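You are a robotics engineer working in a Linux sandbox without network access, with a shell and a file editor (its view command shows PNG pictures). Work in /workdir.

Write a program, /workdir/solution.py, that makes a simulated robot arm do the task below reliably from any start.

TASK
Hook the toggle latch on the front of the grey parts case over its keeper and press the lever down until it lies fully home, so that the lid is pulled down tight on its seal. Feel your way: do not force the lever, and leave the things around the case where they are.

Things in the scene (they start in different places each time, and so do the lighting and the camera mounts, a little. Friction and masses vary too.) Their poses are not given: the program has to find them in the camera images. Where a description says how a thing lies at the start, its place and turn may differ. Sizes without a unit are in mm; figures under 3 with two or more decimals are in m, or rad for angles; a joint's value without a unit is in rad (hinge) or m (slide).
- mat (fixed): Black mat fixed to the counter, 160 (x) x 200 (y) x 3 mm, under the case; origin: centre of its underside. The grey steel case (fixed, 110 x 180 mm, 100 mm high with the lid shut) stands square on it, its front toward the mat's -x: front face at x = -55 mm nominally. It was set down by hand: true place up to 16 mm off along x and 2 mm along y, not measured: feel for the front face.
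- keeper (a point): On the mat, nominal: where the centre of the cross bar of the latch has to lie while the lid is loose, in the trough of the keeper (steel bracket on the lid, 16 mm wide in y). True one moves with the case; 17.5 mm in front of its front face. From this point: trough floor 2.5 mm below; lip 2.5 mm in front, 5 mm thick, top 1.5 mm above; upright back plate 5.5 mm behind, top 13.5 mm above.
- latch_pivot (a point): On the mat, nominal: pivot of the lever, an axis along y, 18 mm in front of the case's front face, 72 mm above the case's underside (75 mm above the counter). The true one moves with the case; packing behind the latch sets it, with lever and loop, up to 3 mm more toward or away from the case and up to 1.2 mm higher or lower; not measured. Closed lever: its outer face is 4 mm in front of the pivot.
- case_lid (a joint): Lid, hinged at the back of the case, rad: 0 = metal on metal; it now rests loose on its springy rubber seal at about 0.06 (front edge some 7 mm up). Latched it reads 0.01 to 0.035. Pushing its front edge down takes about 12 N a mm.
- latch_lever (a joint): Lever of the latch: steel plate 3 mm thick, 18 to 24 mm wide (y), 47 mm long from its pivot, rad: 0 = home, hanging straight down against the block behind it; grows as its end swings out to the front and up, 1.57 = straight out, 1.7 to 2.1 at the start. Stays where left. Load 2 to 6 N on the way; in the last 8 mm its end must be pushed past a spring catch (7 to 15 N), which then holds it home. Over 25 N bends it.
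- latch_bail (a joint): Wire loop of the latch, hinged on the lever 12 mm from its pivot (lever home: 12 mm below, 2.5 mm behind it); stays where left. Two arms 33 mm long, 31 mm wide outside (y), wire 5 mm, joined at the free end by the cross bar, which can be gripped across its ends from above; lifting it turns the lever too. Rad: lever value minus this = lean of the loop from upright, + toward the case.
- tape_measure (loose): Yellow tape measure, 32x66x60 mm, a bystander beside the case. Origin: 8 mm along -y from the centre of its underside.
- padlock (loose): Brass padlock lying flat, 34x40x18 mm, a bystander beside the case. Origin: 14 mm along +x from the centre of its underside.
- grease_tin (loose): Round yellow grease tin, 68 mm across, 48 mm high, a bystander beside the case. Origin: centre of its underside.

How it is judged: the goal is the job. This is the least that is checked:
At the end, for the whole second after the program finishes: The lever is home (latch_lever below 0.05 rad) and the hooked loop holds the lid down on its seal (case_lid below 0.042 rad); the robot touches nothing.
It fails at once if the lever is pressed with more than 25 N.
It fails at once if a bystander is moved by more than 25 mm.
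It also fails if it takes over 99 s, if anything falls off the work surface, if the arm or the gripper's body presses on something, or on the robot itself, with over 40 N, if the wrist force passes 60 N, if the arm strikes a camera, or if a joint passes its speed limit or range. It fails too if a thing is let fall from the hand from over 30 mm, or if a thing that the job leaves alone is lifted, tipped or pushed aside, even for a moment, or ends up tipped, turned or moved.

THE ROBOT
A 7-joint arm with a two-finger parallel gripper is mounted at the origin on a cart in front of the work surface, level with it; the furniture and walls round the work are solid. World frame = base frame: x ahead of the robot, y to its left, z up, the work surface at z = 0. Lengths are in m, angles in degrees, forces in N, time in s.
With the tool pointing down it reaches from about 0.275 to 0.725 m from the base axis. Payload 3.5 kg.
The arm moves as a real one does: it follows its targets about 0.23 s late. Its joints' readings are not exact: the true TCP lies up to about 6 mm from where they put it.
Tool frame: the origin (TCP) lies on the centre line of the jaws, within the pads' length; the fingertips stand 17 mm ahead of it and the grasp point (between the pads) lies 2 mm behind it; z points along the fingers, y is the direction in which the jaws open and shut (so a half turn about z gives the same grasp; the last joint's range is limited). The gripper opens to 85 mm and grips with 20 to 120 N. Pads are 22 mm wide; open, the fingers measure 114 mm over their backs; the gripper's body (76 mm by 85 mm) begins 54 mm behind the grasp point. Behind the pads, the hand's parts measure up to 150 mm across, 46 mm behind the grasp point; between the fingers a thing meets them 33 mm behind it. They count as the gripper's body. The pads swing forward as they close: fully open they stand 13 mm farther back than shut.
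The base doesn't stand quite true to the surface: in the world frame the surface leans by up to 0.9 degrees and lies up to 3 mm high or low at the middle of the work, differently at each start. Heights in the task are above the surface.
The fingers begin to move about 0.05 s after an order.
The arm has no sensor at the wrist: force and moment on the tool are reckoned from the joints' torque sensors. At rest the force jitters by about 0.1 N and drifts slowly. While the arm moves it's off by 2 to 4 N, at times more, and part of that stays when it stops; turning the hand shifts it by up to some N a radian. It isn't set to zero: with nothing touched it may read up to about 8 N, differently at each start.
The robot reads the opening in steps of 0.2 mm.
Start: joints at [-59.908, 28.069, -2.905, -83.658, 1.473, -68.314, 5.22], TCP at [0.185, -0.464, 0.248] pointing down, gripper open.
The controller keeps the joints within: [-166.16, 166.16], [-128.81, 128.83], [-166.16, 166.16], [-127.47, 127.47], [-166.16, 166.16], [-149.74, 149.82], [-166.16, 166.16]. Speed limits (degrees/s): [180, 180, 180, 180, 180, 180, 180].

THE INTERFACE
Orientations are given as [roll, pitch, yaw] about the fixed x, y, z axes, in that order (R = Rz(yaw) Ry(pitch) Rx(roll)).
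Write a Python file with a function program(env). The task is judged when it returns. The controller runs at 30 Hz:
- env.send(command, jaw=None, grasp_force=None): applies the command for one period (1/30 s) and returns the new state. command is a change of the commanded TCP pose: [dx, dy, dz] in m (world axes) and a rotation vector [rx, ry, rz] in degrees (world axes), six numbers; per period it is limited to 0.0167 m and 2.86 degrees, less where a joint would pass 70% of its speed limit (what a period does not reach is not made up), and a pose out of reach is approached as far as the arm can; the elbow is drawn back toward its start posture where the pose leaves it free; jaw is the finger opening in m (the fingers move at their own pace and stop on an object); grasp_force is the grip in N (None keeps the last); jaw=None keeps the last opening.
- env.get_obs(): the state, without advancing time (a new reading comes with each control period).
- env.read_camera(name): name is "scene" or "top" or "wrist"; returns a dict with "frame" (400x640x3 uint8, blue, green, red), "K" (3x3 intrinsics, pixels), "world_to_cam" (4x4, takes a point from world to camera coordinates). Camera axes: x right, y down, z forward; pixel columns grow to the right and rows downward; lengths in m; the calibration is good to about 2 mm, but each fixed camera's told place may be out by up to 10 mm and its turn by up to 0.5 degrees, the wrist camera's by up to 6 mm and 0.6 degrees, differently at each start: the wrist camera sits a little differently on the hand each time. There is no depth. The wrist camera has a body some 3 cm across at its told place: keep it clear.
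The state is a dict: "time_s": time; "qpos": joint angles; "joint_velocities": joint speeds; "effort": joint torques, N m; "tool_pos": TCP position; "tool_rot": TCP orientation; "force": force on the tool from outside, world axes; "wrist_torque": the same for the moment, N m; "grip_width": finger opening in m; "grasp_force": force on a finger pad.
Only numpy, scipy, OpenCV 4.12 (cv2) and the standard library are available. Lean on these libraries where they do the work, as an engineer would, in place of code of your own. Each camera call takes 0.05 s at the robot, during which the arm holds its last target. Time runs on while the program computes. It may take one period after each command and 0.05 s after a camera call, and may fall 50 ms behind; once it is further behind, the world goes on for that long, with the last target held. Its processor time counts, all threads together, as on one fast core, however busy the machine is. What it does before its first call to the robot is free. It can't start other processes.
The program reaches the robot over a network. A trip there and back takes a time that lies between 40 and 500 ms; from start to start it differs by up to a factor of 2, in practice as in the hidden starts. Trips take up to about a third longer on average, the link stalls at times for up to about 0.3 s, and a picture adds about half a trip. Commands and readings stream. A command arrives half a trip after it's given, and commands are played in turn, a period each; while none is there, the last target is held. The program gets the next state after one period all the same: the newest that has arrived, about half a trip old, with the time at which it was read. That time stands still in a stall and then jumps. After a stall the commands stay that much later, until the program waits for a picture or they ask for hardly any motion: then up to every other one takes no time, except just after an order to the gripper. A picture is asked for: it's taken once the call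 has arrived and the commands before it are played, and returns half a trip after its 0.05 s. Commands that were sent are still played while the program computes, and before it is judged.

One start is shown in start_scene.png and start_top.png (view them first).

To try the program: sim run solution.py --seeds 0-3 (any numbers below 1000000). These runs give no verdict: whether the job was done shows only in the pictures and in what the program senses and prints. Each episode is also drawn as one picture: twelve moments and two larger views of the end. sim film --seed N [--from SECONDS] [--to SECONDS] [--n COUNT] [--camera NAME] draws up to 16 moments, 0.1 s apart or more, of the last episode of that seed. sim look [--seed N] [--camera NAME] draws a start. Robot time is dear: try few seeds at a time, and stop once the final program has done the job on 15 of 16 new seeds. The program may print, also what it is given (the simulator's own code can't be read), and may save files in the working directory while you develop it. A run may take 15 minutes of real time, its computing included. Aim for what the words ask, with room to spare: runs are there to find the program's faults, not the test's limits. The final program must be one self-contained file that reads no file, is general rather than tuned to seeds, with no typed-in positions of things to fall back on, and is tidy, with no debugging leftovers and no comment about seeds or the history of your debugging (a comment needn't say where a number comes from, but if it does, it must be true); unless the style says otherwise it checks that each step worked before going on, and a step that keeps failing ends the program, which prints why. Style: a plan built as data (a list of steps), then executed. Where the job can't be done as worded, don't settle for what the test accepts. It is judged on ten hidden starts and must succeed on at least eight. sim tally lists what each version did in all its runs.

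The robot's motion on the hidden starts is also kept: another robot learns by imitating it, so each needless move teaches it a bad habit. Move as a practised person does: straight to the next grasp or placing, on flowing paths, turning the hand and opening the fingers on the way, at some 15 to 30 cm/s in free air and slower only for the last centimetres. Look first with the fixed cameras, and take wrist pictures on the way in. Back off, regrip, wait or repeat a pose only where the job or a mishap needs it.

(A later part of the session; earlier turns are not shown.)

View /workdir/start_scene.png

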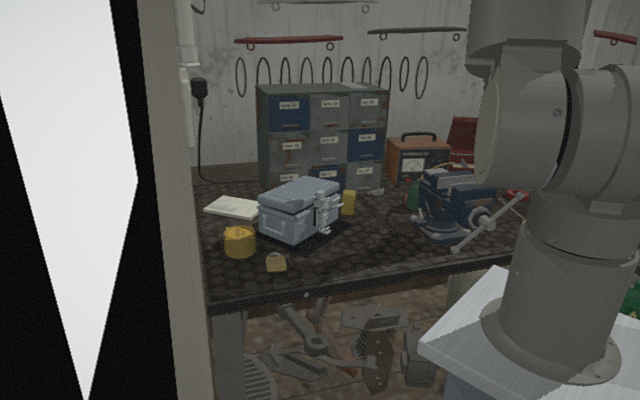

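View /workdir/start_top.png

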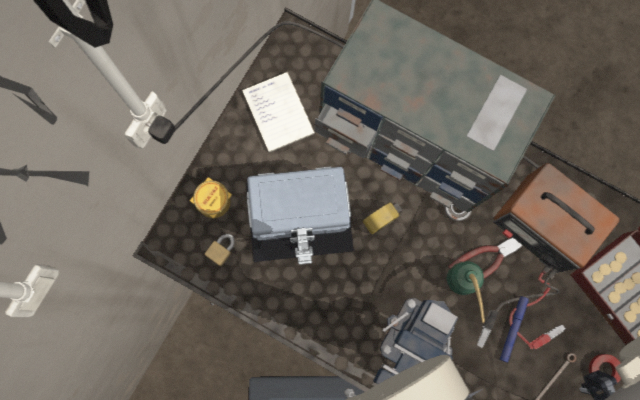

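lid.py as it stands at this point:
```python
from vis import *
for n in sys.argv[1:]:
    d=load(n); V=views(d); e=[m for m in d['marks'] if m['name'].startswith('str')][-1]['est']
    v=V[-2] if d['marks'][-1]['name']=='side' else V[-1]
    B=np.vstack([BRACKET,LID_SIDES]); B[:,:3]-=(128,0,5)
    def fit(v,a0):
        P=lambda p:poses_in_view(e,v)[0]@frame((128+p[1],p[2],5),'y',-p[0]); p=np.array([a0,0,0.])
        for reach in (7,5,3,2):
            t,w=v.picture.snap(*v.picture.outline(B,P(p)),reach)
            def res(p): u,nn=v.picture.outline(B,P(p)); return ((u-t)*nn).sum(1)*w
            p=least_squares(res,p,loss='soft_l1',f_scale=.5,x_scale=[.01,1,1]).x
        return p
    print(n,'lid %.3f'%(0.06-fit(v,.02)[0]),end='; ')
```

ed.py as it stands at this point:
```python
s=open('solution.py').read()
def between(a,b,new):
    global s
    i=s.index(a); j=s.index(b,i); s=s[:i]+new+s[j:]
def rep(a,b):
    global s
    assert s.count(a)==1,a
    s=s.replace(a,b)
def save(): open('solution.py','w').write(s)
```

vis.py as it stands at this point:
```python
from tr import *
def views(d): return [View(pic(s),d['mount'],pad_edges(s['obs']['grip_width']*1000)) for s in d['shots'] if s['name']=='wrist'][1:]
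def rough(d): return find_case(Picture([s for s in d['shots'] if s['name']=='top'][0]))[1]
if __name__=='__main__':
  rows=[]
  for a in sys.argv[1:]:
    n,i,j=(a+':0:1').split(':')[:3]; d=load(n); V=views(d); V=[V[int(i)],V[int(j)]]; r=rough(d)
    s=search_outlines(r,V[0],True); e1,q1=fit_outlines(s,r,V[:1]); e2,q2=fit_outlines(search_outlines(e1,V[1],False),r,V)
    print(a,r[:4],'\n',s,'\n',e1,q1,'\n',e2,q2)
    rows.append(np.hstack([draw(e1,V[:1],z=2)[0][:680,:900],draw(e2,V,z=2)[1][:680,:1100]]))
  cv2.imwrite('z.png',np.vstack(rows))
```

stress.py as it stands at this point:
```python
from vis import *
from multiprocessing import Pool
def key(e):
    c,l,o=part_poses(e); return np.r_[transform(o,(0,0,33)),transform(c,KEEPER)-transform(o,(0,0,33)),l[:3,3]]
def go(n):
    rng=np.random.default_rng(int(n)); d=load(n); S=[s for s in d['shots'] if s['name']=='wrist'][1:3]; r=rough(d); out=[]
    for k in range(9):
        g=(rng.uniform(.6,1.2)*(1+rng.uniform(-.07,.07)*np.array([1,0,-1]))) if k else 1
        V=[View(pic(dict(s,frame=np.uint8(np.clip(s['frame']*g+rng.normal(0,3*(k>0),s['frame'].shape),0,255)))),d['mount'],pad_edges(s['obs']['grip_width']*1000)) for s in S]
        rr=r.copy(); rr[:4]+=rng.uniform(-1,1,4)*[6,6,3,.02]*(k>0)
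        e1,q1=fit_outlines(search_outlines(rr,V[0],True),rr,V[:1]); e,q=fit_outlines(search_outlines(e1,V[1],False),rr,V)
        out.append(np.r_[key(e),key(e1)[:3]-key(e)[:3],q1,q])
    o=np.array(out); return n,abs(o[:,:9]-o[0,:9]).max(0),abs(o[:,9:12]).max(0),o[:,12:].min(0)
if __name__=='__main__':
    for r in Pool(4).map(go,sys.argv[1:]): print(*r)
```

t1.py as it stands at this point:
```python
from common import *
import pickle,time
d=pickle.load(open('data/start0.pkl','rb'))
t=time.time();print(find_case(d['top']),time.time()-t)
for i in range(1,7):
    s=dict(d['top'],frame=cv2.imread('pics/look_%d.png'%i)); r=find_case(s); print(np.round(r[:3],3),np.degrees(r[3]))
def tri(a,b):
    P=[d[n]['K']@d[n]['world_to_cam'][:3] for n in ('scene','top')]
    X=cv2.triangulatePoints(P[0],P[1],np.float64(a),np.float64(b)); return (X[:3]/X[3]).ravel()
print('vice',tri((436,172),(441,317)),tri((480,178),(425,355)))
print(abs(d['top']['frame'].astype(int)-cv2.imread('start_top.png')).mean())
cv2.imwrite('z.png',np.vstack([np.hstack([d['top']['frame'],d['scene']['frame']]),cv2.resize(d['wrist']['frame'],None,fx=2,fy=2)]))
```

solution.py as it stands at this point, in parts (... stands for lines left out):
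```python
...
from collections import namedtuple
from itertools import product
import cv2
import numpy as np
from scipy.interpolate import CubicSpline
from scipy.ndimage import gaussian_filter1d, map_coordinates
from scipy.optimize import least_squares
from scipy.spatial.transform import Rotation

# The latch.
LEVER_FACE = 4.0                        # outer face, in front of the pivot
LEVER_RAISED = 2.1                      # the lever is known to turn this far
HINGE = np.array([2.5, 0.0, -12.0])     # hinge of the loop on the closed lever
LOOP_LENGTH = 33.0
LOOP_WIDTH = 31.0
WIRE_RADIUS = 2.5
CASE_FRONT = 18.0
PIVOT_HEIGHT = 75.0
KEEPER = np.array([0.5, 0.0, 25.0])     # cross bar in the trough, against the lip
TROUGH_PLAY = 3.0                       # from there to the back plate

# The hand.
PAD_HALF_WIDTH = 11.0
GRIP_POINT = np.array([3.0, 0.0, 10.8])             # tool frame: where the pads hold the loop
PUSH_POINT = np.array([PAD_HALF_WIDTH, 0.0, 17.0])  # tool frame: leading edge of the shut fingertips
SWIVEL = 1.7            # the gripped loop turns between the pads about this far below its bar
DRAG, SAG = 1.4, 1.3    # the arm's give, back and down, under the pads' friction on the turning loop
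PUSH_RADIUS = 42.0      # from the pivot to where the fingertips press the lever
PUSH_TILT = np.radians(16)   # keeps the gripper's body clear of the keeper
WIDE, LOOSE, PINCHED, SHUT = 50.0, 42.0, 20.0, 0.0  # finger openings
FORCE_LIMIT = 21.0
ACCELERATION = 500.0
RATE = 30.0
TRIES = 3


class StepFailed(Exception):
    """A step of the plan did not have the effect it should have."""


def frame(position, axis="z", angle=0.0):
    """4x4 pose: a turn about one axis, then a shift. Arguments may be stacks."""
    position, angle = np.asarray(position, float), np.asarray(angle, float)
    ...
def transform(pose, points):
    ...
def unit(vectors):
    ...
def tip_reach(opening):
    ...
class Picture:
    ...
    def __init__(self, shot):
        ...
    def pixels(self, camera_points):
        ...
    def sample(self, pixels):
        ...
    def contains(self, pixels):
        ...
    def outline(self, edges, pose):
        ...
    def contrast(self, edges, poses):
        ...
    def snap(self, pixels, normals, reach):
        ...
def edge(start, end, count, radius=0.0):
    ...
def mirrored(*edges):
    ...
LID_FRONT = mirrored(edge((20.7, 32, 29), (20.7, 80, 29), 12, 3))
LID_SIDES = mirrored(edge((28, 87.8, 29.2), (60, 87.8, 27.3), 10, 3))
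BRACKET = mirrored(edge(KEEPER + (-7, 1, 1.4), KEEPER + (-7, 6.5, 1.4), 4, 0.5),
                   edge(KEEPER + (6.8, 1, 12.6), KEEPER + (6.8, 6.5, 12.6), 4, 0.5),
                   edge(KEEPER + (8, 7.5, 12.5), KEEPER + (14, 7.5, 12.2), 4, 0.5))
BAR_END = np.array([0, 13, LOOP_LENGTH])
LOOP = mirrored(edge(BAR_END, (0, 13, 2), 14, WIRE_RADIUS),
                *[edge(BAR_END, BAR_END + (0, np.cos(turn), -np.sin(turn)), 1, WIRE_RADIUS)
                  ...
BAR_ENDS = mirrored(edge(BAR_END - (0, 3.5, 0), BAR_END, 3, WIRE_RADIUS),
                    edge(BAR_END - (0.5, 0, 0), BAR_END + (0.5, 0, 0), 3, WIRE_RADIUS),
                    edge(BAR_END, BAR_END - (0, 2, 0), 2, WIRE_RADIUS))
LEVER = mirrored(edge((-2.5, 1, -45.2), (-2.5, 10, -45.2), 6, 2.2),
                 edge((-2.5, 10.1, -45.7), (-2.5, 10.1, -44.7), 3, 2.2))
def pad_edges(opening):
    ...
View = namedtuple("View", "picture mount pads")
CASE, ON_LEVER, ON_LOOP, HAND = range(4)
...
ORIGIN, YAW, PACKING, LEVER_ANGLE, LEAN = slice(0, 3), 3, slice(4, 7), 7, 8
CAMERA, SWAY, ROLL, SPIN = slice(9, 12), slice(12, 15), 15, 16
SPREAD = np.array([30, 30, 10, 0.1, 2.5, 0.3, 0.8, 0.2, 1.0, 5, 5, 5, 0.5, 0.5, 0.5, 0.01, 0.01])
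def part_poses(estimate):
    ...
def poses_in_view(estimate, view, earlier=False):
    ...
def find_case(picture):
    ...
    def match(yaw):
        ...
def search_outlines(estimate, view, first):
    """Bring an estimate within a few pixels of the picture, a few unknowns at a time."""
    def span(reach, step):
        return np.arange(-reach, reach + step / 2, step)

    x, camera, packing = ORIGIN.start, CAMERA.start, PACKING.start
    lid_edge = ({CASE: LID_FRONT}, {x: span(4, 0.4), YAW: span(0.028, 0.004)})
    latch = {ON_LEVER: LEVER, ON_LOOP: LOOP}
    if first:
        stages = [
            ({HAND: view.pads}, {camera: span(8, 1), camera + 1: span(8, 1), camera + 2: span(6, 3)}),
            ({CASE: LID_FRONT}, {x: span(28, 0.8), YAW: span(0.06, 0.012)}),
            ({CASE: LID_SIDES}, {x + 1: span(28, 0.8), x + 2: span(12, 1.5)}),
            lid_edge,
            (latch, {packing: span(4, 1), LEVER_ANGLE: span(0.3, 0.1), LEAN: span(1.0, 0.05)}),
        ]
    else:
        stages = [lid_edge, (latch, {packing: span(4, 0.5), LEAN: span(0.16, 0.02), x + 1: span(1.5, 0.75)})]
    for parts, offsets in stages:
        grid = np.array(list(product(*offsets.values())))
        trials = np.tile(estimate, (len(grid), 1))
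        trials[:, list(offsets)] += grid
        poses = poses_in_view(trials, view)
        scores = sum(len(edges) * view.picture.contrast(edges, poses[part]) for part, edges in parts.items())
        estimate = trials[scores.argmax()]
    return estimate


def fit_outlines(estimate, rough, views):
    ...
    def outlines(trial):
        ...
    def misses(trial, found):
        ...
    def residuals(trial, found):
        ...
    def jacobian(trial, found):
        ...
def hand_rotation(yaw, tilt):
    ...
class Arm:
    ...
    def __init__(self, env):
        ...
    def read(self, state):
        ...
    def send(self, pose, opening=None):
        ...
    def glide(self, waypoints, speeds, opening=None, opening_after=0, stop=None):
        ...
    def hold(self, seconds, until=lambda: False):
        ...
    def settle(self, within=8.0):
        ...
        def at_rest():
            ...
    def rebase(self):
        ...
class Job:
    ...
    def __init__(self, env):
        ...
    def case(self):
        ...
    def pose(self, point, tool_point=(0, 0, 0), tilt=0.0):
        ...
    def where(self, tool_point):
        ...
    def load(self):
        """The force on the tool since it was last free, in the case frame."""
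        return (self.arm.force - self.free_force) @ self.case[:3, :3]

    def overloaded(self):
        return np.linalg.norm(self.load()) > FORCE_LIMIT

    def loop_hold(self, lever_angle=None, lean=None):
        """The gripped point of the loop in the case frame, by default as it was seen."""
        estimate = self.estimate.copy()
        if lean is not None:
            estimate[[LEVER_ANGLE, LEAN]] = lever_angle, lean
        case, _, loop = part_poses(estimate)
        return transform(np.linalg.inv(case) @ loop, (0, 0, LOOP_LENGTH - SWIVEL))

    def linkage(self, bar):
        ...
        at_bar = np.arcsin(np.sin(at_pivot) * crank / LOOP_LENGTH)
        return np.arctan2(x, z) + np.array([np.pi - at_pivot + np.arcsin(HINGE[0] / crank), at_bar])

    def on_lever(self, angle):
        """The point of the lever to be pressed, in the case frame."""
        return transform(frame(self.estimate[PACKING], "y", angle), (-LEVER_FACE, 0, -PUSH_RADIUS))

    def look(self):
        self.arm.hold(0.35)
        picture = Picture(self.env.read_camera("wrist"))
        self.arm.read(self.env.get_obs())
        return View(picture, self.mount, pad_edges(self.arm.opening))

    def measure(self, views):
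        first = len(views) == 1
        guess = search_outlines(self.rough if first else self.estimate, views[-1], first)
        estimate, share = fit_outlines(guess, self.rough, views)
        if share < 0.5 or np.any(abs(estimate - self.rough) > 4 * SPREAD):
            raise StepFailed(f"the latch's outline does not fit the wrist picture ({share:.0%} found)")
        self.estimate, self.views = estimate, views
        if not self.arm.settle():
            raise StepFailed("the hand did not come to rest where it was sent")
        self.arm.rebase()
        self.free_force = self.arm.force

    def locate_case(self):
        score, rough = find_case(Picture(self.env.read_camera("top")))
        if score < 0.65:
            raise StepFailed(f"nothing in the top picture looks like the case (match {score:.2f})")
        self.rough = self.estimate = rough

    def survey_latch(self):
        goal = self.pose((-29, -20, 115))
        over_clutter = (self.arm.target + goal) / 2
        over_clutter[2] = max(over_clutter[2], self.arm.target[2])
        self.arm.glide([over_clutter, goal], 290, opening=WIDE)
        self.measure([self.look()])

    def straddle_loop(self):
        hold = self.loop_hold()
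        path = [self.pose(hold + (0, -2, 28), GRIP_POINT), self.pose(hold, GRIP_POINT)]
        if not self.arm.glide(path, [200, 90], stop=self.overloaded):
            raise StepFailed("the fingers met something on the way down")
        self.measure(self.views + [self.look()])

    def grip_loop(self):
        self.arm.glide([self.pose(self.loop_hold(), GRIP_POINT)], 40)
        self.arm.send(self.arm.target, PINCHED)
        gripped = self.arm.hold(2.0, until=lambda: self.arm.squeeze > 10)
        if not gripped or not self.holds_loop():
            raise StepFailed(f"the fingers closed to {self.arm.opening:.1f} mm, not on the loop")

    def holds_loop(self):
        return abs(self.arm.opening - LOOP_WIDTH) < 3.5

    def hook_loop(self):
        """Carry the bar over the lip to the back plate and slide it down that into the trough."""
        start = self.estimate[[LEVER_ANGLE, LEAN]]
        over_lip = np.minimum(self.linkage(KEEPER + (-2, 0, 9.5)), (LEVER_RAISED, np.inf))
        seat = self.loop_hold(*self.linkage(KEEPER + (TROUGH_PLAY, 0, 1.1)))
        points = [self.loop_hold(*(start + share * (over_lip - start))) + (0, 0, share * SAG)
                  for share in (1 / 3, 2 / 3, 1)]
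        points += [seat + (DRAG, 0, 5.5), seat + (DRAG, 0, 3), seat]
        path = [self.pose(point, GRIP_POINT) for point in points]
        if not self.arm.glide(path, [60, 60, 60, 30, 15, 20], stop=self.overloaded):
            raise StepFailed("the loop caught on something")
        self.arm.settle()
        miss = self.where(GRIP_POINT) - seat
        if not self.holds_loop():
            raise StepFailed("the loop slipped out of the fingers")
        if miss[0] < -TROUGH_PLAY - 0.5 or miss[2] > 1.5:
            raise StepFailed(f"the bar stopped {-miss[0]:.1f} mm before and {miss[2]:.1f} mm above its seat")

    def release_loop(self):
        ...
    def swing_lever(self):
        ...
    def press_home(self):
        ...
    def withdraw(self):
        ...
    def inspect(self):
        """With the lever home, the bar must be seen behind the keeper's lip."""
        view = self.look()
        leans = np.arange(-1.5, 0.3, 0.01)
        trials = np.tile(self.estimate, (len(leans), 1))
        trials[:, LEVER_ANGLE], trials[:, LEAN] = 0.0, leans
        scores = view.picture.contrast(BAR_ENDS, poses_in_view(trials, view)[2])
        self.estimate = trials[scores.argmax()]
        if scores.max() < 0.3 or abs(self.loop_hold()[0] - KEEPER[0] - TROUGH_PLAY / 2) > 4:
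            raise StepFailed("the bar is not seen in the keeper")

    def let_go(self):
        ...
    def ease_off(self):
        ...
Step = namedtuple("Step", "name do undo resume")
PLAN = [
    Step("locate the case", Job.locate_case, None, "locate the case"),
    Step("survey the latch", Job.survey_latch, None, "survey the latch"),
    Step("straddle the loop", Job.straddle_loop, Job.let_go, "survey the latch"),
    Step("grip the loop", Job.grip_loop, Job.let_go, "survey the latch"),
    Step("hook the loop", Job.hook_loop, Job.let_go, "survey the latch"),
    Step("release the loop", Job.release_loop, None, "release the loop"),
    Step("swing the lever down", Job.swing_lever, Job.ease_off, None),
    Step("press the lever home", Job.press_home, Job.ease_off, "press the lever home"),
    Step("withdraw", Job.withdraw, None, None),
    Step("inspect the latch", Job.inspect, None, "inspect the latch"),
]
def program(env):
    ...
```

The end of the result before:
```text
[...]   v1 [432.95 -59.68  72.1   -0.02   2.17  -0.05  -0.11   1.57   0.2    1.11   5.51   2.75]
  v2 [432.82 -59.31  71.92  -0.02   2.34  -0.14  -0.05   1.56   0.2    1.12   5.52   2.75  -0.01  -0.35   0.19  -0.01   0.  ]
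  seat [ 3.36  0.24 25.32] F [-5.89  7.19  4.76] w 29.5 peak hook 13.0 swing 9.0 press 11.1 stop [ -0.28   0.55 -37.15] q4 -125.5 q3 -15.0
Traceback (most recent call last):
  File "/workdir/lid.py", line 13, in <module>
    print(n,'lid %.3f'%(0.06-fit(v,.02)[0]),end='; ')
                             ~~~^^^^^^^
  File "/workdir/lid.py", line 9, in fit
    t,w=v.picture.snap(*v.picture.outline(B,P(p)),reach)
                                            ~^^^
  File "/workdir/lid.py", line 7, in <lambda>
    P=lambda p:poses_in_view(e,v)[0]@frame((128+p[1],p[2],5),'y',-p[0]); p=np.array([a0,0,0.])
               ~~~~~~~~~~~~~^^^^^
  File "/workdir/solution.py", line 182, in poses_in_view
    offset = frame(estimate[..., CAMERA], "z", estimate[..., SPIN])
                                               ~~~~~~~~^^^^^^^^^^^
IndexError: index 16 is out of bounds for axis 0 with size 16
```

```bash
cd /workdir; python3 lid.py 9 10 11 12 13; echo; python3 - <<'E'
from ed import *
rep('''        gripped = self.arm.hold(2.0, until=lambda: self.arm.squeeze > 10)
        if not gripped or not self.holds_loop():''','''        closed = self.arm.hold(2.0, until=lambda: self.arm.squeeze > 10 or self.arm.opening < PINCHED + 2)
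        if not (closed and self.holds_loop()):''')
rep('miss[2] > 1.5','miss[2] > 1.4')
h='''    def holds_loop(self):
        return abs(self.arm.opening - LOOP_WIDTH) < 3.5

'''
rep(h,''); rep('    def loop_hold(',h+'    def loop_hold(')
rep('poses_in_view(trials, view)[2]','poses_in_view(trials, view)[ON_LOOP]')
rep('''    def look(self):
''','''    def look(self):
        """A wrist view, taken once the arm has caught up with its target."""
''')
rep('''    def measure(self, views):
''','''    def measure(self, views):
        """Update the estimate from the wrist views, then zero the resting hand's position and force."""
''')
rep('''    def survey_latch(self):
''','''    def survey_latch(self):
        """Look down on the latch from behind the lid's edge, where the lid hides the case's rim."""
''')
rep('''    def straddle_loop(self):
''','''    def straddle_loop(self):
        """Lower the open fingers beside the ends of the cross bar and look again from close by."""
''')
between('# The latch.','class StepFailed','''# The latch.
CASE_FRONT = 18.0
PIVOT_HEIGHT = 75.0
LEVER_FACE = 4.0                        # outer face, in front of the pivot
LEVER_RAISED = 2.1                      # the lever is known to turn this far
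HINGE = np.array([2.5, 0.0, -12.0])     # hinge of the loop on the closed lever
LOOP_LENGTH = 33.0
LOOP_WIDTH = 31.0
WIRE_RADIUS = 2.5
KEEPER = np.array([0.5, 0.0, 25.0])     # cross bar in the trough, against the lip
TROUGH_PLAY = 3.0                       # from there to the back plate

# The hand and how it works the latch.
PAD_HALF_WIDTH = 11.0
GRIP_POINT = np.array([3.0, 0.0, 10.8])             # tool frame: where the pads hold the loop
PUSH_POINT = np.array([PAD_HALF_WIDTH, 0.0, 17.0])  # tool frame: leading edge of the shut fingertips
WIDE, LOOSE, PINCHED, SHUT = 50.0, 42.0, 20.0, 0.0  # finger openings
SWIVEL = 1.7                # the gripped loop turns between the pads about this far below its bar
DRAG, SAG = 1.4, 1.3        # the arm's give, back and down, under the friction of that turning
PUSH_RADIUS = 42.0          # from the pivot to where the fingertips press the lever
PUSH_TILT = np.radians(16)  # keeps the gripper's body clear of the keeper
FORCE_LIMIT = 21.0
ACCELERATION = 500.0
RATE = 30.0
TRIES = 3


''')
save()
E
sed -n '/^# -* moving/,$p' solution.py
```

View /workdir/m.png

```text
9 lid 0.030; 10 lid 0.029; 11 lid 0.027; 12 lid 0.028; 13 lid 0.037; 
# ---------------------------------------------------------------- moving

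def hand_rotation(yaw, tilt):
    """The hand pointing down, its fingers swung by tilt toward the heading yaw."""
    return Rotation.from_euler("xyz", [np.pi, -tilt, yaw])


class Arm:
    """Streams hand poses (x, y, z, yaw, tilt) to the robot and keeps its newest readings."""

    def __init__(self, env):
        self.env = env
        self.read(env.get_obs())
        _, pitch, yaw = self.rotation.as_euler("xyz")
        self.target = np.r_[self.position, yaw, -pitch]
        self.target_rotation = self.rotation

    def read(self, state):
        self.time = state["time_s"]
        self.position = 1000 * np.array(state["tool_pos"])
        self.rotation = Rotation.from_euler("xyz", state["tool_rot"], degrees=True)
        self.force = np.array(state["force"])
        self.opening = 1000 * state["grip_width"]
        self.squeeze = state["grasp_force"]

    def send(self, pose, opening=None):
        rotation = hand_rotation(*pose[3:])
        turn = (rotation * self.target_rotation.inv()).as_rotvec(degrees=True)
        grip = {} if opening is None else {"jaw": opening / 1000, "grasp_force": 20.0}
        self.read(self.env.send(np.r_[(pose[:3] - self.target[:3]) / 1000, turn], **grip))
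        self.target, self.target_rotation = np.array(pose), rotation

    def glide(self, waypoints, speeds, opening=None, opening_after=0, stop=None):
        """Follow a smooth curve through the waypoints, each leg at no more than its speed.

        The fingers get their order once opening_after waypoints are passed.
        Returns False if stop() cut the move short.
        """
        poses = np.vstack([self.target, waypoints])
        legs = np.linalg.norm(np.diff(poses, axis=0) * [1, 1, 1, 100, 100], axis=1) + 1e-3
        knots = np.r_[0, np.cumsum(legs)]
        way = np.linspace(0, knots[-1], 200)
        limit = np.broadcast_to(speeds, legs.shape)[np.searchsorted(knots[1:-1], way)].astype(float)
        limit[[0, -1]] = 0
        speed = np.sqrt((limit ** 2 + 2 * ACCELERATION * abs(way[:, None] - way)).min(axis=1))
        times = np.r_[0, np.cumsum(2 * np.diff(way) / (speed[1:] + speed[:-1]))]
        curve = CubicSpline(knots, poses, bc_type="natural")
        for gone in np.interp(np.arange(1, times[-1] * RATE + 1) / RATE, times, way):
            if opening is not None and gone >= knots[opening_after]:
                self.send(curve(gone), opening)
                opening = None
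            else:
                self.send(curve(gone))
            if stop and stop():
                return False
        return True

    def hold(self, seconds, until=lambda: False):
        """Keep the target for a time; returns True as soon as until() does."""
        for _ in range(int(seconds * RATE)):
            if until():
                return True
            self.send(self.target)
        return False

    def settle(self, within=8.0):
        """Wait until the readings show the hand at rest near its target."""
        trail = []

        def at_rest():
            trail.append((self.time, self.position))
            before = [position for time, position in trail if time <= self.time - 0.09]
            return (bool(before) and np.linalg.norm(before[-1] - self.position) < 0.3
                    and np.linalg.norm(self.position - self.target[:3]) < within)

        return self.hold(2.5, until=at_rest)

    def rebase(self):
        """At rest in free air: count further commands from where the hand really is."""
        self.target[:3] = self.position
        self.target_rotation = self.rotation


# ---------------------------------------------------------------- the job

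class Job:
    """The steps of the job and what they have found out so far."""

    def __init__(self, env):
        self.env = env
        self.arm = Arm(env)
        hand = frame(self.arm.position)
        hand[:3, :3] = self.arm.rotation.as_matrix()
        self.mount = Picture(env.read_camera("wrist")).from_world @ hand
        self.rough = self.estimate = None
        self.views = []
        self.free_force = self.arm.force

    @property
    def case(self):
        return part_poses(self.estimate)[0]

    def pose(self, point, tool_point=(0, 0, 0), tilt=0.0):
        """The hand pose that puts a point of the tool on a point of the case frame."""
        yaw = self.estimate[YAW]
        return np.r_[transform(self.case, point) - hand_rotation(yaw, tilt).apply(tool_point), yaw, tilt]

    def where(self, tool_point):
        """Where the newest reading puts a point of the tool, in the case frame."""
        return transform(np.linalg.inv(self.case), self.arm.position + self.arm.rotation.apply(tool_point))

    def load(self):
        """The force on the tool since it was last free, in the case frame."""
        return (self.arm.force - self.free_force) @ self.case[:3, :3]

    def overloaded(self):
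        return np.linalg.norm(self.load()) > FORCE_LIMIT

    def holds_loop(self):
        return abs(self.arm.opening - LOOP_WIDTH) < 3.5

    def loop_hold(self, lever_angle=None, lean=None):
        """The gripped point of the loop in the case frame, by default as it was seen."""
        estimate = self.estimate.copy()
        if lean is not None:
            estimate[[LEVER_ANGLE, LEAN]] = lever_angle, lean
        case, _, loop = part_poses(estimate)
        return transform(np.linalg.inv(case) @ loop, (0, 0, LOOP_LENGTH - SWIVEL))

    def linkage(self, bar):
        """The lever angle and the loop's lean that put the bar at a point of the case frame."""
        x, _, z = bar - self.estimate[PACKING]
        span, crank = np.hypot(x, z), np.linalg.norm(HINGE)
        at_pivot = np.arccos((span ** 2 + crank ** 2 - LOOP_LENGTH ** 2) / (2 * span * crank))
        at_bar = np.arcsin(np.sin(at_pivot) * crank / LOOP_LENGTH)
        return np.arctan2(x, z) + np.array([np.pi - at_pivot + np.arcsin(HINGE[0] / crank), at_bar])

    def on_lever(self, angle):
        """The point of the lever to be pressed, in the case frame."""
        return transform(frame(self.estimate[PACKING], "y", angle), (-LEVER_FACE, 0, -PUSH_RADIUS))

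    def look(self):
        """A wrist view, taken once the arm has caught up with its target."""
        self.arm.hold(0.35)
        picture = Picture(self.env.read_camera("wrist"))
        self.arm.read(self.env.get_obs())
        return View(picture, self.mount, pad_edges(self.arm.opening))

    def measure(self, views):
        """Update the estimate from the wrist views, then zero the resting hand's position and force."""
        first = len(views) == 1
        guess = search_outlines(self.rough if first else self.estimate, views[-1], first)
        estimate, share = fit_outlines(guess, self.rough, views)
        if share < 0.5 or np.any(abs(estimate - self.rough) > 4 * SPREAD):
            raise StepFailed(f"the latch's outline does not fit the wrist picture ({share:.0%} found)")
        self.estimate, self.views = estimate, views
        if not self.arm.settle():
            raise StepFailed("the hand did not come to rest where it was sent")
        self.arm.rebase()
        self.free_force = self.arm.force

    def locate_case(self):
        score, rough = find_case(Picture(self.env.read_camera("top")))
        if score < 0.65:
            raise StepFailed(f"nothing in the top picture looks like the case (match {score:.2f})")
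        self.rough = self.estimate = rough

    def survey_latch(self):
        """Look down on the latch from behind the lid's edge, where the lid hides the case's rim."""
        goal = self.pose((-29, -20, 115))
        over_clutter = (self.arm.target + goal) / 2
        over_clutter[2] = max(over_clutter[2], self.arm.target[2])
        self.arm.glide([over_clutter, goal], 290, opening=WIDE)
        self.measure([self.look()])

    def straddle_loop(self):
        """Lower the open fingers beside the ends of the cross bar and look again from close by."""
        hold = self.loop_hold()
        path = [self.pose(hold + (0, -2, 28), GRIP_POINT), self.pose(hold, GRIP_POINT)]
        if not self.arm.glide(path, [200, 90], stop=self.overloaded):
            raise StepFailed("the fingers met something on the way down")
        self.measure(self.views + [self.look()])

    def grip_loop(self):
        self.arm.glide([self.pose(self.loop_hold(), GRIP_POINT)], 40)
        self.arm.send(self.arm.target, PINCHED)
        closed = self.arm.hold(2.0, until=lambda: self.arm.squeeze > 10 or self.arm.opening < PINCHED + 2)
        if not (closed and self.holds_loop()):
            raise StepFailed(f"the fingers closed to {self.arm.opening:.1f} mm, not on the loop")

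    def hook_loop(self):
        """Carry the bar over the lip to the back plate and slide it down that into the trough."""
        start = self.estimate[[LEVER_ANGLE, LEAN]]
        over_lip = np.minimum(self.linkage(KEEPER + (-2, 0, 9.5)), (LEVER_RAISED, np.inf))
        seat = self.loop_hold(*self.linkage(KEEPER + (TROUGH_PLAY, 0, 1.1)))
        points = [self.loop_hold(*(start + share * (over_lip - start))) + (0, 0, share * SAG)
                  for share in (1 / 3, 2 / 3, 1)]
        points += [seat + (DRAG, 0, 5.5), seat + (DRAG, 0, 3), seat]
        path = [self.pose(point, GRIP_POINT) for point in points]
        if not self.arm.glide(path, [60, 60, 60, 30, 15, 20], stop=self.overloaded):
            raise StepFailed("the loop caught on something")
        self.arm.settle()
        miss = self.where(GRIP_POINT) - seat
        if not self.holds_loop():
            raise StepFailed("the loop slipped out of the fingers")
        if miss[0] < -TROUGH_PLAY - 0.5 or miss[2] > 1.4:
            raise StepFailed(f"the bar stopped {-miss[0]:.1f} mm before and {miss[2]:.1f} mm above its seat")

    def release_loop(self):
        self.arm.send(self.arm.target, LOOSE)
        if not self.arm.hold(2.0, until=lambda: self.arm.opening > LOOP_WIDTH + 1):
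            raise StepFailed("the fingers did not open")

    def swing_lever(self):
        """Draw back from the loop, shut the fingers and take the lever down to just before its catch."""
        angles = np.linspace(1.8, 0.22, 9)
        tilts = PUSH_TILT * np.linspace(0.1, 1, len(angles))
        path = [self.pose((-12, 0, 21), PUSH_POINT), self.pose((-29, 0, 20), PUSH_POINT, tilts[0] / 2)]
        path += [self.pose(self.on_lever(angle), PUSH_POINT, tilt) for angle, tilt in zip(angles, tilts)]
        speeds = [150, 150, 80] + [50] * (len(angles) - 2) + [25]
        if not self.arm.glide(path, speeds, opening=SHUT, opening_after=2, stop=self.overloaded):
            raise StepFailed("the lever resists too much on its way down")
        if self.arm.opening > SHUT + 2:
            raise StepFailed("something is caught between the fingers")

    def press_home(self):
        """Push through the catch until the block behind the lever is felt.

        The arm is a spring, so limiting how far the target leads the newest reading limits
        the force, however late the readings are. The push rises a little because the loaded
        arm gives downward.
        """
        catch_lead, block_lead, past_catch, felt = 5.0, 2.0, 3.0, 3.0
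        home = self.on_lever(0.0)[0]
        step = self.case[:3, :3] @ (1, 0, 0.1)
        sent = home + (self.arm.target - self.pose((home, 0, 0), PUSH_POINT, PUSH_TILT))[:3] @ self.case[:3, 0]
        least_push = np.inf
        while sent < home + 5:
            reached, push = self.where(PUSH_POINT)[0], -self.load()[0]
            if self.overloaded():
                raise StepFailed(f"the lever resists too much, {home - reached:.1f} mm from home")
            if reached > home - past_catch:
                least_push = min(least_push, push)
                if push > least_push + felt:
                    return
            allowed = min(reached + catch_lead, max(home, reached + block_lead))
            advance = np.clip((allowed - sent) / 0.15, 0.6, 15) / RATE
            self.arm.send(self.arm.target + np.r_[advance * step, 0, 0])
            sent += advance
        raise StepFailed("the block behind the lever was not felt")

    def withdraw(self):
        home = self.on_lever(0.0)
        self.arm.glide([self.pose(home + (-30, 0, 30), PUSH_POINT, PUSH_TILT / 2)], 150)
        if not self.arm.hold(2.0, until=lambda: self.where(PUSH_POINT)[0] < home[0] - 8):
            raise StepFailed("the fingers did not come clear of the lever")

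    def inspect(self):
        """With the lever home, the bar must be seen behind the keeper's lip."""
        view = self.look()
        leans = np.arange(-1.5, 0.3, 0.01)
        trials = np.tile(self.estimate, (len(leans), 1))
        trials[:, LEVER_ANGLE], trials[:, LEAN] = 0.0, leans
        scores = view.picture.contrast(BAR_ENDS, poses_in_view(trials, view)[ON_LOOP])
        self.estimate = trials[scores.argmax()]
        if scores.max() < 0.3 or abs(self.loop_hold()[0] - KEEPER[0] - TROUGH_PLAY / 2) > 4:
            raise StepFailed("the bar is not seen in the keeper")

    def let_go(self):
        """Open the fingers and lift them clear of the latch."""
        self.arm.send(self.arm.target, WIDE)
        self.arm.hold(0.3)
        self.arm.glide([self.arm.target + (0, 0, 40, 0, 0)], 150)

    def ease_off(self):
        """Take the fingertips back off the lever, along its arc."""
        point = self.where(PUSH_POINT)
        away = unit(np.cross((0, 1, 0), point - self.estimate[PACKING]))
        self.arm.glide([self.pose(point + 8 * away, PUSH_POINT, self.arm.target[4])], 100)
        self.arm.settle()
        self.free_force = self.arm.force


# After a failure, undo is run and the plan resumes at the step named by resume, if there is one.
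Step = namedtuple("Step", "name do undo resume")

PLAN = [
    Step("locate the case", Job.locate_case, None, "locate the case"),
    Step("survey the latch", Job.survey_latch, None, "survey the latch"),
    Step("straddle the loop", Job.straddle_loop, Job.let_go, "survey the latch"),
    Step("grip the loop", Job.grip_loop, Job.let_go, "survey the latch"),
    Step("hook the loop", Job.hook_loop, Job.let_go, "survey the latch"),
    Step("release the loop", Job.release_loop, None, "release the loop"),
    Step("swing the lever down", Job.swing_lever, Job.ease_off, None),
    Step("press the lever home", Job.press_home, Job.ease_off, "press the lever home"),
    Step("withdraw", Job.withdraw, None, None),
    Step("inspect the latch", Job.inspect, None, "inspect the latch"),
]


def program(env):
    job = Job(env)
    names = [step.name for step in PLAN]
    failures = dict.fromkeys(names, 0)
    index = 0
    while index < len(PLAN):
        step = PLAN[index]
        try:
            step.do(job)
            index += 1
        except StepFailed as failure:
            failures[step.name] += 1
            print(f"Could not {step.name}: {failure}.")
            if step.undo:
                step.undo(job)
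            if step.resume is None or failures[step.name] == TRIES:
                print("Giving up.")
                return
            index = names.index(step.resume)
    print("Latched: the lever was felt to reach its block and the bar is seen in the keeper.")
```

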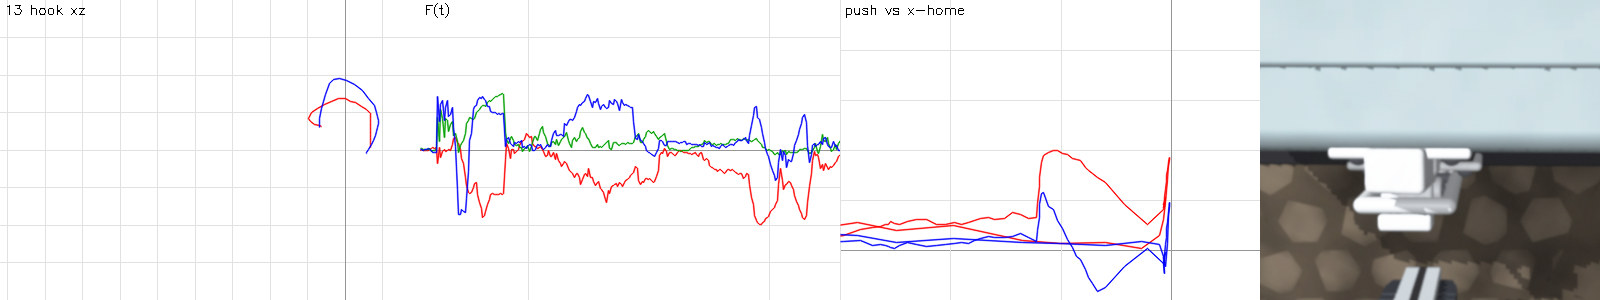

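```bash
cd /workdir; python3 - <<'E'
from ed import *
between('''        self.arm.settle()
        miss =''','    def release_loop','''
        def seated():
            short, _, below = seat - self.where(GRIP_POINT)
            return short < TROUGH_PLAY + 0.5 and below > -1.3

        if not self.arm.hold(1.5, until=seated):
            raise StepFailed("the bar did not go down behind the keeper's lip")
        if not self.holds_loop():
            raise StepFailed("the loop slipped out of the fingers")

''')
rep('def settle(self, within=8.0)','def settle(self)'); rep('< within)','< 8)')
save()
E
python3 - <<'E'
from vis import *
for n in range(5,14):
    d=load(n); V=views(d); e=np.r_[[m for m in d['marks'] if m['name'].startswith('str')][-1]['est'],0][:17]; out=[]
    for v in V:
        j=Job.__new__(Job); j.estimate=e.copy(); j.look=lambda:v
        try: j.inspect(); r='OK '
        except StepFailed: r='no '
        out.append(r+'%.2f x%.1f'%(v.picture.contrast(BAR_ENDS,poses_in_view(j.estimate,v)[2]),j.loop_hold()[0]))
    print(n,out)
E
```

```text
5 ['no 0.34 x-14.1', 'no 0.35 x-16.2', 'OK 0.82 x0.0']
6 ['no 0.30 x-16.9', 'no 0.25 x-16.2', 'OK 0.82 x0.3']
7 ['no 0.32 x-20.3', 'no 0.31 x-20.8', 'OK 0.61 x-0.3']
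8 ['no 0.34 x-22.2', 'no 0.34 x-21.8', 'OK 0.66 x0.2']
9 ['no 0.29 x-17.1', 'no 0.30 x-18.6', 'OK 0.61 x-0.1', 'OK 0.41 x1.1']
10 ['no 0.32 x-20.3', 'no 0.31 x-20.8', 'OK 0.61 x-0.2', 'OK 0.48 x1.3']
11 ['no 0.30 x-16.9', 'no 0.26 x-15.9', 'OK 0.82 x0.3', 'OK 0.45 x1.0']
12 ['no 0.34 x-22.2', 'no 0.34 x-21.8', 'OK 0.67 x0.2', 'OK 0.54 x0.8']
13 ['no 0.38 x-16.3', 'no 0.34 x-15.6', 'no 0.39 x-16.7', 'no 0.35 x-15.3', 'no 0.50 x-5.3', 'no 0.52 x-10.4', 'OK 0.70 x-0.1']
```

```bash
cd /workdir; python3 - <<'E'
from ed import *
rep('KEEPER[0] - TROUGH_PLAY / 2) > 4','KEEPER[0]) > TROUGH_PLAY'); save()
E
sim run solution.py --seeds 100-107
```

```text
seed 100: ran (6.37 s, 0.47 s of it while the program computed)
  peaks (forces smoothed over 0.04 s; joint_speed as a share of its limit): {'wrist_N': 0.81, 'joint_speed': 0.22}
  printed:
    Could not survey the latch: the latch's outline does not fit the wrist picture (4% found).
    Could not survey the latch: the latch's outline does not fit the wrist picture (4% found).
    Could not survey the latch: the latch's outline does not fit the wrist picture (4% found).
    Giving up.
seed 101: ran (14.1 s, 0.33 s of it while the program computed)
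  peaks (forces smoothed over 0.04 s; joint_speed as a share of its limit): {'wrist_N': 12.06, 'joint_speed': 0.2}
  printed:
    Latched: the lever was felt to reach its block and the bar is seen in the keeper.
seed 102: ran (13.59 s, 0.38 s of it while the program computed)
  peaks (forces smoothed over 0.04 s; joint_speed as a share of its limit): {'wrist_N': 11.48, 'joint_speed': 0.22}
  printed:
    Latched: the lever was felt to reach its block and the bar is seen in the keeper.
seed 103: ran (6.12 s, 0.51 s of it while the program computed)
  peaks (forces smoothed over 0.04 s; joint_speed as a share of its limit): {'wrist_N': 0.81, 'joint_speed': 0.17}
  printed:
    Could not survey the latch: the latch's outline does not fit the wrist picture (0% found).
    Could not survey the latch: the latch's outline does not fit the wrist picture (11% found).
    Could not survey the latch: the latch's outline does not fit the wrist picture (0% found).
    Giving up.
seed 104: ran (13.15 s, 0.3 s of it while the program computed)
  peaks (forces smoothed over 0.04 s; joint_speed as a share of its limit): {'wrist_N': 10.44, 'joint_speed': 0.2}
  printed:
    Latched: the lever was felt to reach its block and the bar is seen in the keeper.
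seed 105: ran (13.37 s, 0.33 s of it while the program computed)
  peaks (forces smoothed over 0.04 s; joint_speed as a share of its limit): {'wrist_N': 11.78, 'joint_speed': 0.2}
  printed:
    Latched: the lever was felt to reach its block and the bar is seen in the keeper.
seed 106: ran (14.09 s, 0.34 s of it while the program computed)
  peaks (forces smoothed over 0.04 s; joint_speed as a share of its limit): {'wrist_N': 13.66, 'joint_speed': 0.19}
  printed:
    Latched: the lever was felt to reach its block and the bar is seen in the keeper.
seed 107: ran (13.16 s, 0.34 s of it while the program computed)
  peaks (forces smoothed over 0.04 s; joint_speed as a share of its limit): {'wrist_N': 11.13, 'joint_speed': 0.2}
  printed:
    Latched: the lever was felt to reach its block and the bar is seen in the keeper.
seed 100 drawn, picture: /workdir/pics/film_25_100.png
seed 101 drawn, picture: /workdir/pics/film_25_101.png
seed 102 drawn, picture: /workdir/pics/film_25_102.png
seed 103 drawn, picture: /workdir/pics/film_25_103.png
seed 104 drawn, picture: /workdir/pics/film_25_104.png
seed 105 drawn, picture: /workdir/pics/film_25_105.png
seed 106 drawn, picture: /workdir/pics/film_25_106.png
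seed 107 drawn, picture: /workdir/pics/film_25_107.png
8 run
```

```bash
cd /workdir; (cat solution.py p_dev.py; echo "TRIES=1; del _P[2:]") > dev_s.py; sim run dev_s.py --seeds 100,103 | grep log; cat > v1.py <<'E'
from vis import *
ims=[]
for n in sys.argv[1:]:
    d=load(n); V=views(d)[:1]; r=rough(d); s=search_outlines(r,V[0],True); e,q=fit_outlines(s,r,V); print(find_case(Picture(d['shots'][1]))[0],r[:4],s,e,q,sep='\n')
    ims.append(np.hstack([draw(s,V,z=2)[0],cv2.resize(d['shots'][1]['frame'][50:350,190:415],(600,800))]))
cv2.imwrite('z.png',np.vstack(ims))
E
python3 v1.py 14 15
```

View /workdir/z.png

```text
    log 15_2095
    log 14_2096
0.9303949475288391
[447.69  -5.53  75.     0.55]
[445.29 -33.53  72.     0.53   2.     0.     0.     2.2   -0.1    2.     4.     0.     0.     0.     0.     0.     0.  ]
[444.27 -32.33  72.3    0.53   1.94   0.    -0.     1.92  -0.11   2.08   3.69   0.1   -0.     0.     0.     0.     0.  ]
0.0
0.9457913041114807
[451.78  81.5   75.    -0.52]
[450.18  98.3   76.5   -0.53  -1.     0.     0.     2.    -0.1   -1.     5.     0.     0.     0.     0.     0.     0.  ]
[449.25 100.64  75.6   -0.52  -0.19  -0.01  -0.09   1.84  -0.1   -1.46   4.52  -0.24   0.    -0.     0.     0.    -0.01]
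0.041666666666666664
```

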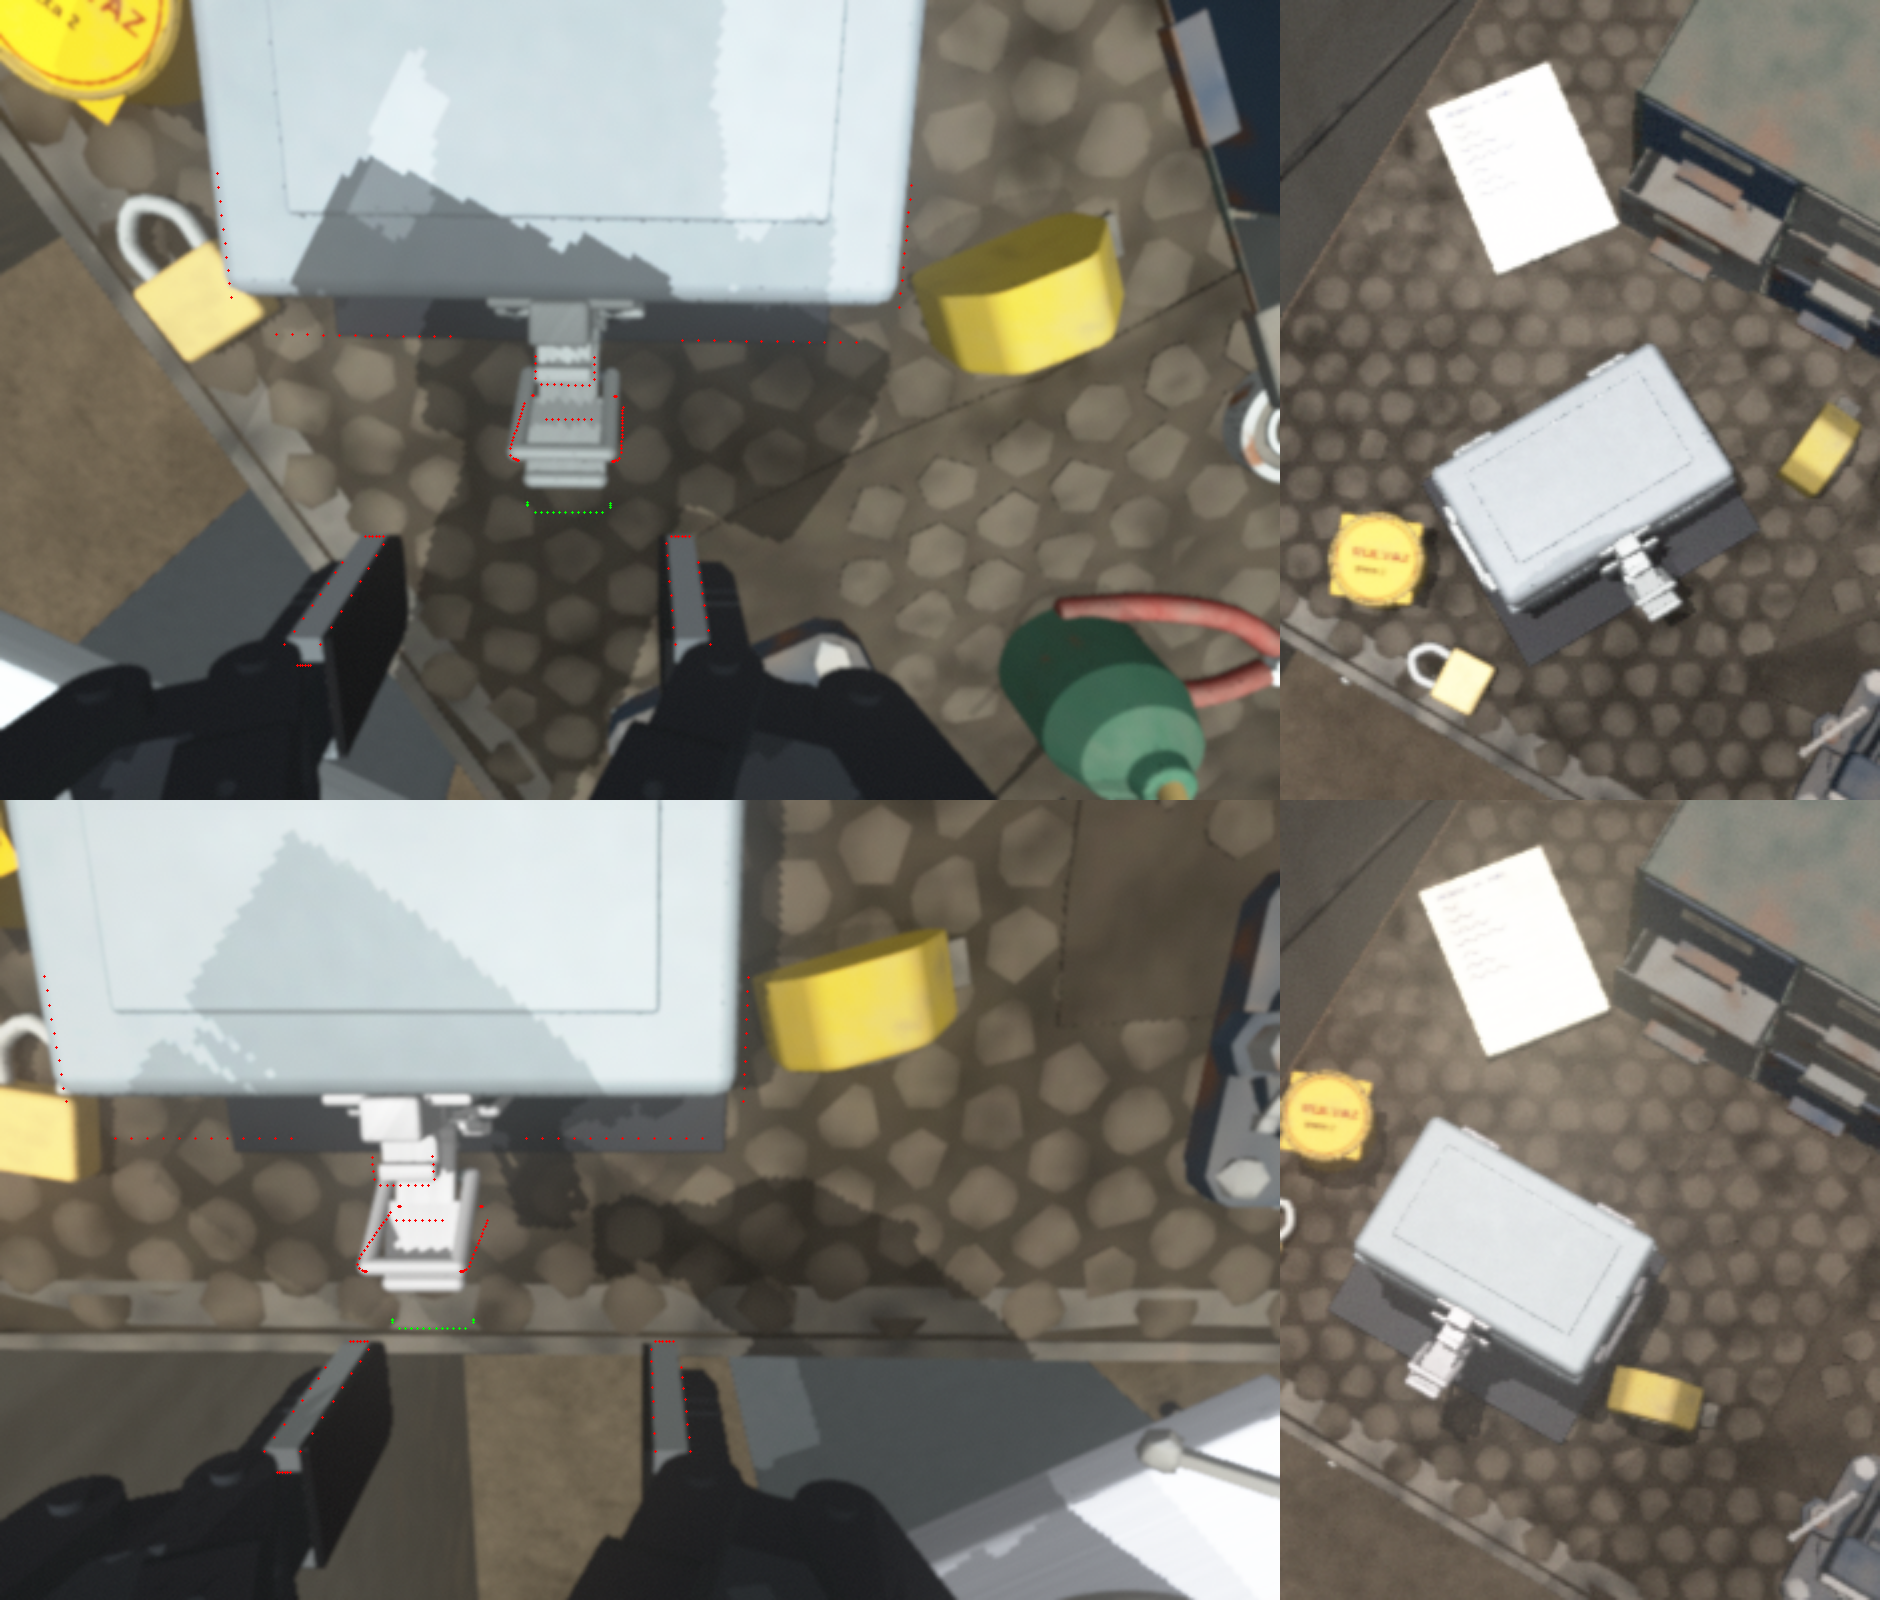

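```bash
cd /workdir; python3 - <<'E'
from ed import *
between('        trials = np.tile(estimate, (len(grid), 1))','        poses = poses_in_view(trials','''        changes = np.zeros((len(grid), len(estimate)))
        changes[:, list(offsets)] = grid
        changes[:, ORIGIN] = transform(frame((0, 0, 0), "z", estimate[YAW]), changes[:, ORIGIN])
        trials = estimate + changes
''')
rep('''span(12, 1.5)}),
''','''span(12, 1.5)}),
            ({CASE: np.vstack([LID_FRONT, BRACKET]), ON_LEVER: LEVER}, {x: span(40, 1), packing: span(4, 1)}),
''')
rep('a few unknowns at a time."""','a few unknowns at a time.\n\n    The case is shifted along its own axes.\n    """')
save()
E
export OMP_NUM_THREADS=1; python3 v1.py 14 15; python3 stress.py 5 6 7 8 9 13
for s in $(seq 300 347); do sim look --seed $s --camera top >/dev/null; done
python3 - <<'E'
from vis import *
top=load(5)['shots'][1]; R=[]
for s in range(300,348):
    f=cv2.imread('pics/look_%d.png'%s); sc,e=find_case(Picture(dict(top,frame=f))); R.append((s,sc,e[0],e[1],np.degrees(e[3])))
R=np.array(R); print(R[R[:,4].argsort()])
E
```

```text
0.9303949475288391
[447.69  -5.53  75.     0.55]
[454.06 -26.94  72.     0.53   0.     0.     0.     2.1   -0.4    2.     4.     0.     0.     0.     0.     0.     0.  ]
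[453.66 -26.99  71.87   0.53   0.45   0.04   0.18   2.07  -0.43   2.07   3.69   0.12  -0.     0.    -0.    -0.     0.  ]
0.9166666666666666
0.9457913041114807
[451.78  81.5   75.    -0.52]
[461.17  94.56  75.    -0.53  -1.     0.     0.     2.1   -0.6   -1.     5.     0.     0.     0.     0.     0.     0.  ]
[461.2   94.27  74.99  -0.53  -0.75   0.27   0.18   1.95  -0.62  -1.46   4.54  -0.23   0.    -0.     0.    -0.    -0.01]
0.8478260869565217
5 [0.12 0.06 0.19 0.11 0.12 0.18 0.12 0.06 0.17] [0.17 0.73 0.19] [0.86 0.86]
6 [0.16 0.09 0.28 0.17 0.1  0.18 0.32 0.13 0.4 ] [0.4  0.2  1.11] [0.88 0.83]
7 [0.33 0.07 0.55 0.22 0.07 0.38 0.23 0.08 0.34] [0.65 0.18 0.76] [0.93 0.87]
8 [0.12 0.03 0.21 0.17 0.08 0.14 0.21 0.03 0.19] [0.35 0.11 0.23] [0.79 0.67]
9 [0.17 0.07 0.22 0.18 0.07 0.18 0.18 0.08 0.32] [0.32 0.52 0.22] [0.89 0.89]
13 [0.17 0.1  0.23 0.2  0.04 0.2  0.14 0.12 0.28] [0.44 0.45 1.15] [0.91 0.72]
[ WARN:0@0.343] global loadsave.cpp:275 findDecoder imread_('pics/look_300.png'): can't open/read file: check file path/integrity
Traceback (most recent call last):
  File "<stdin>", line 4, in <module>
  File "/workdir/solution.py", line 79, in __init__
    blue, _, red = cv2.split(shot["frame"].astype(np.float32))
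                             ^^^^^^^^^^^^^^^^^^^^
AttributeError: 'NoneType' object has no attribute 'astype'
```

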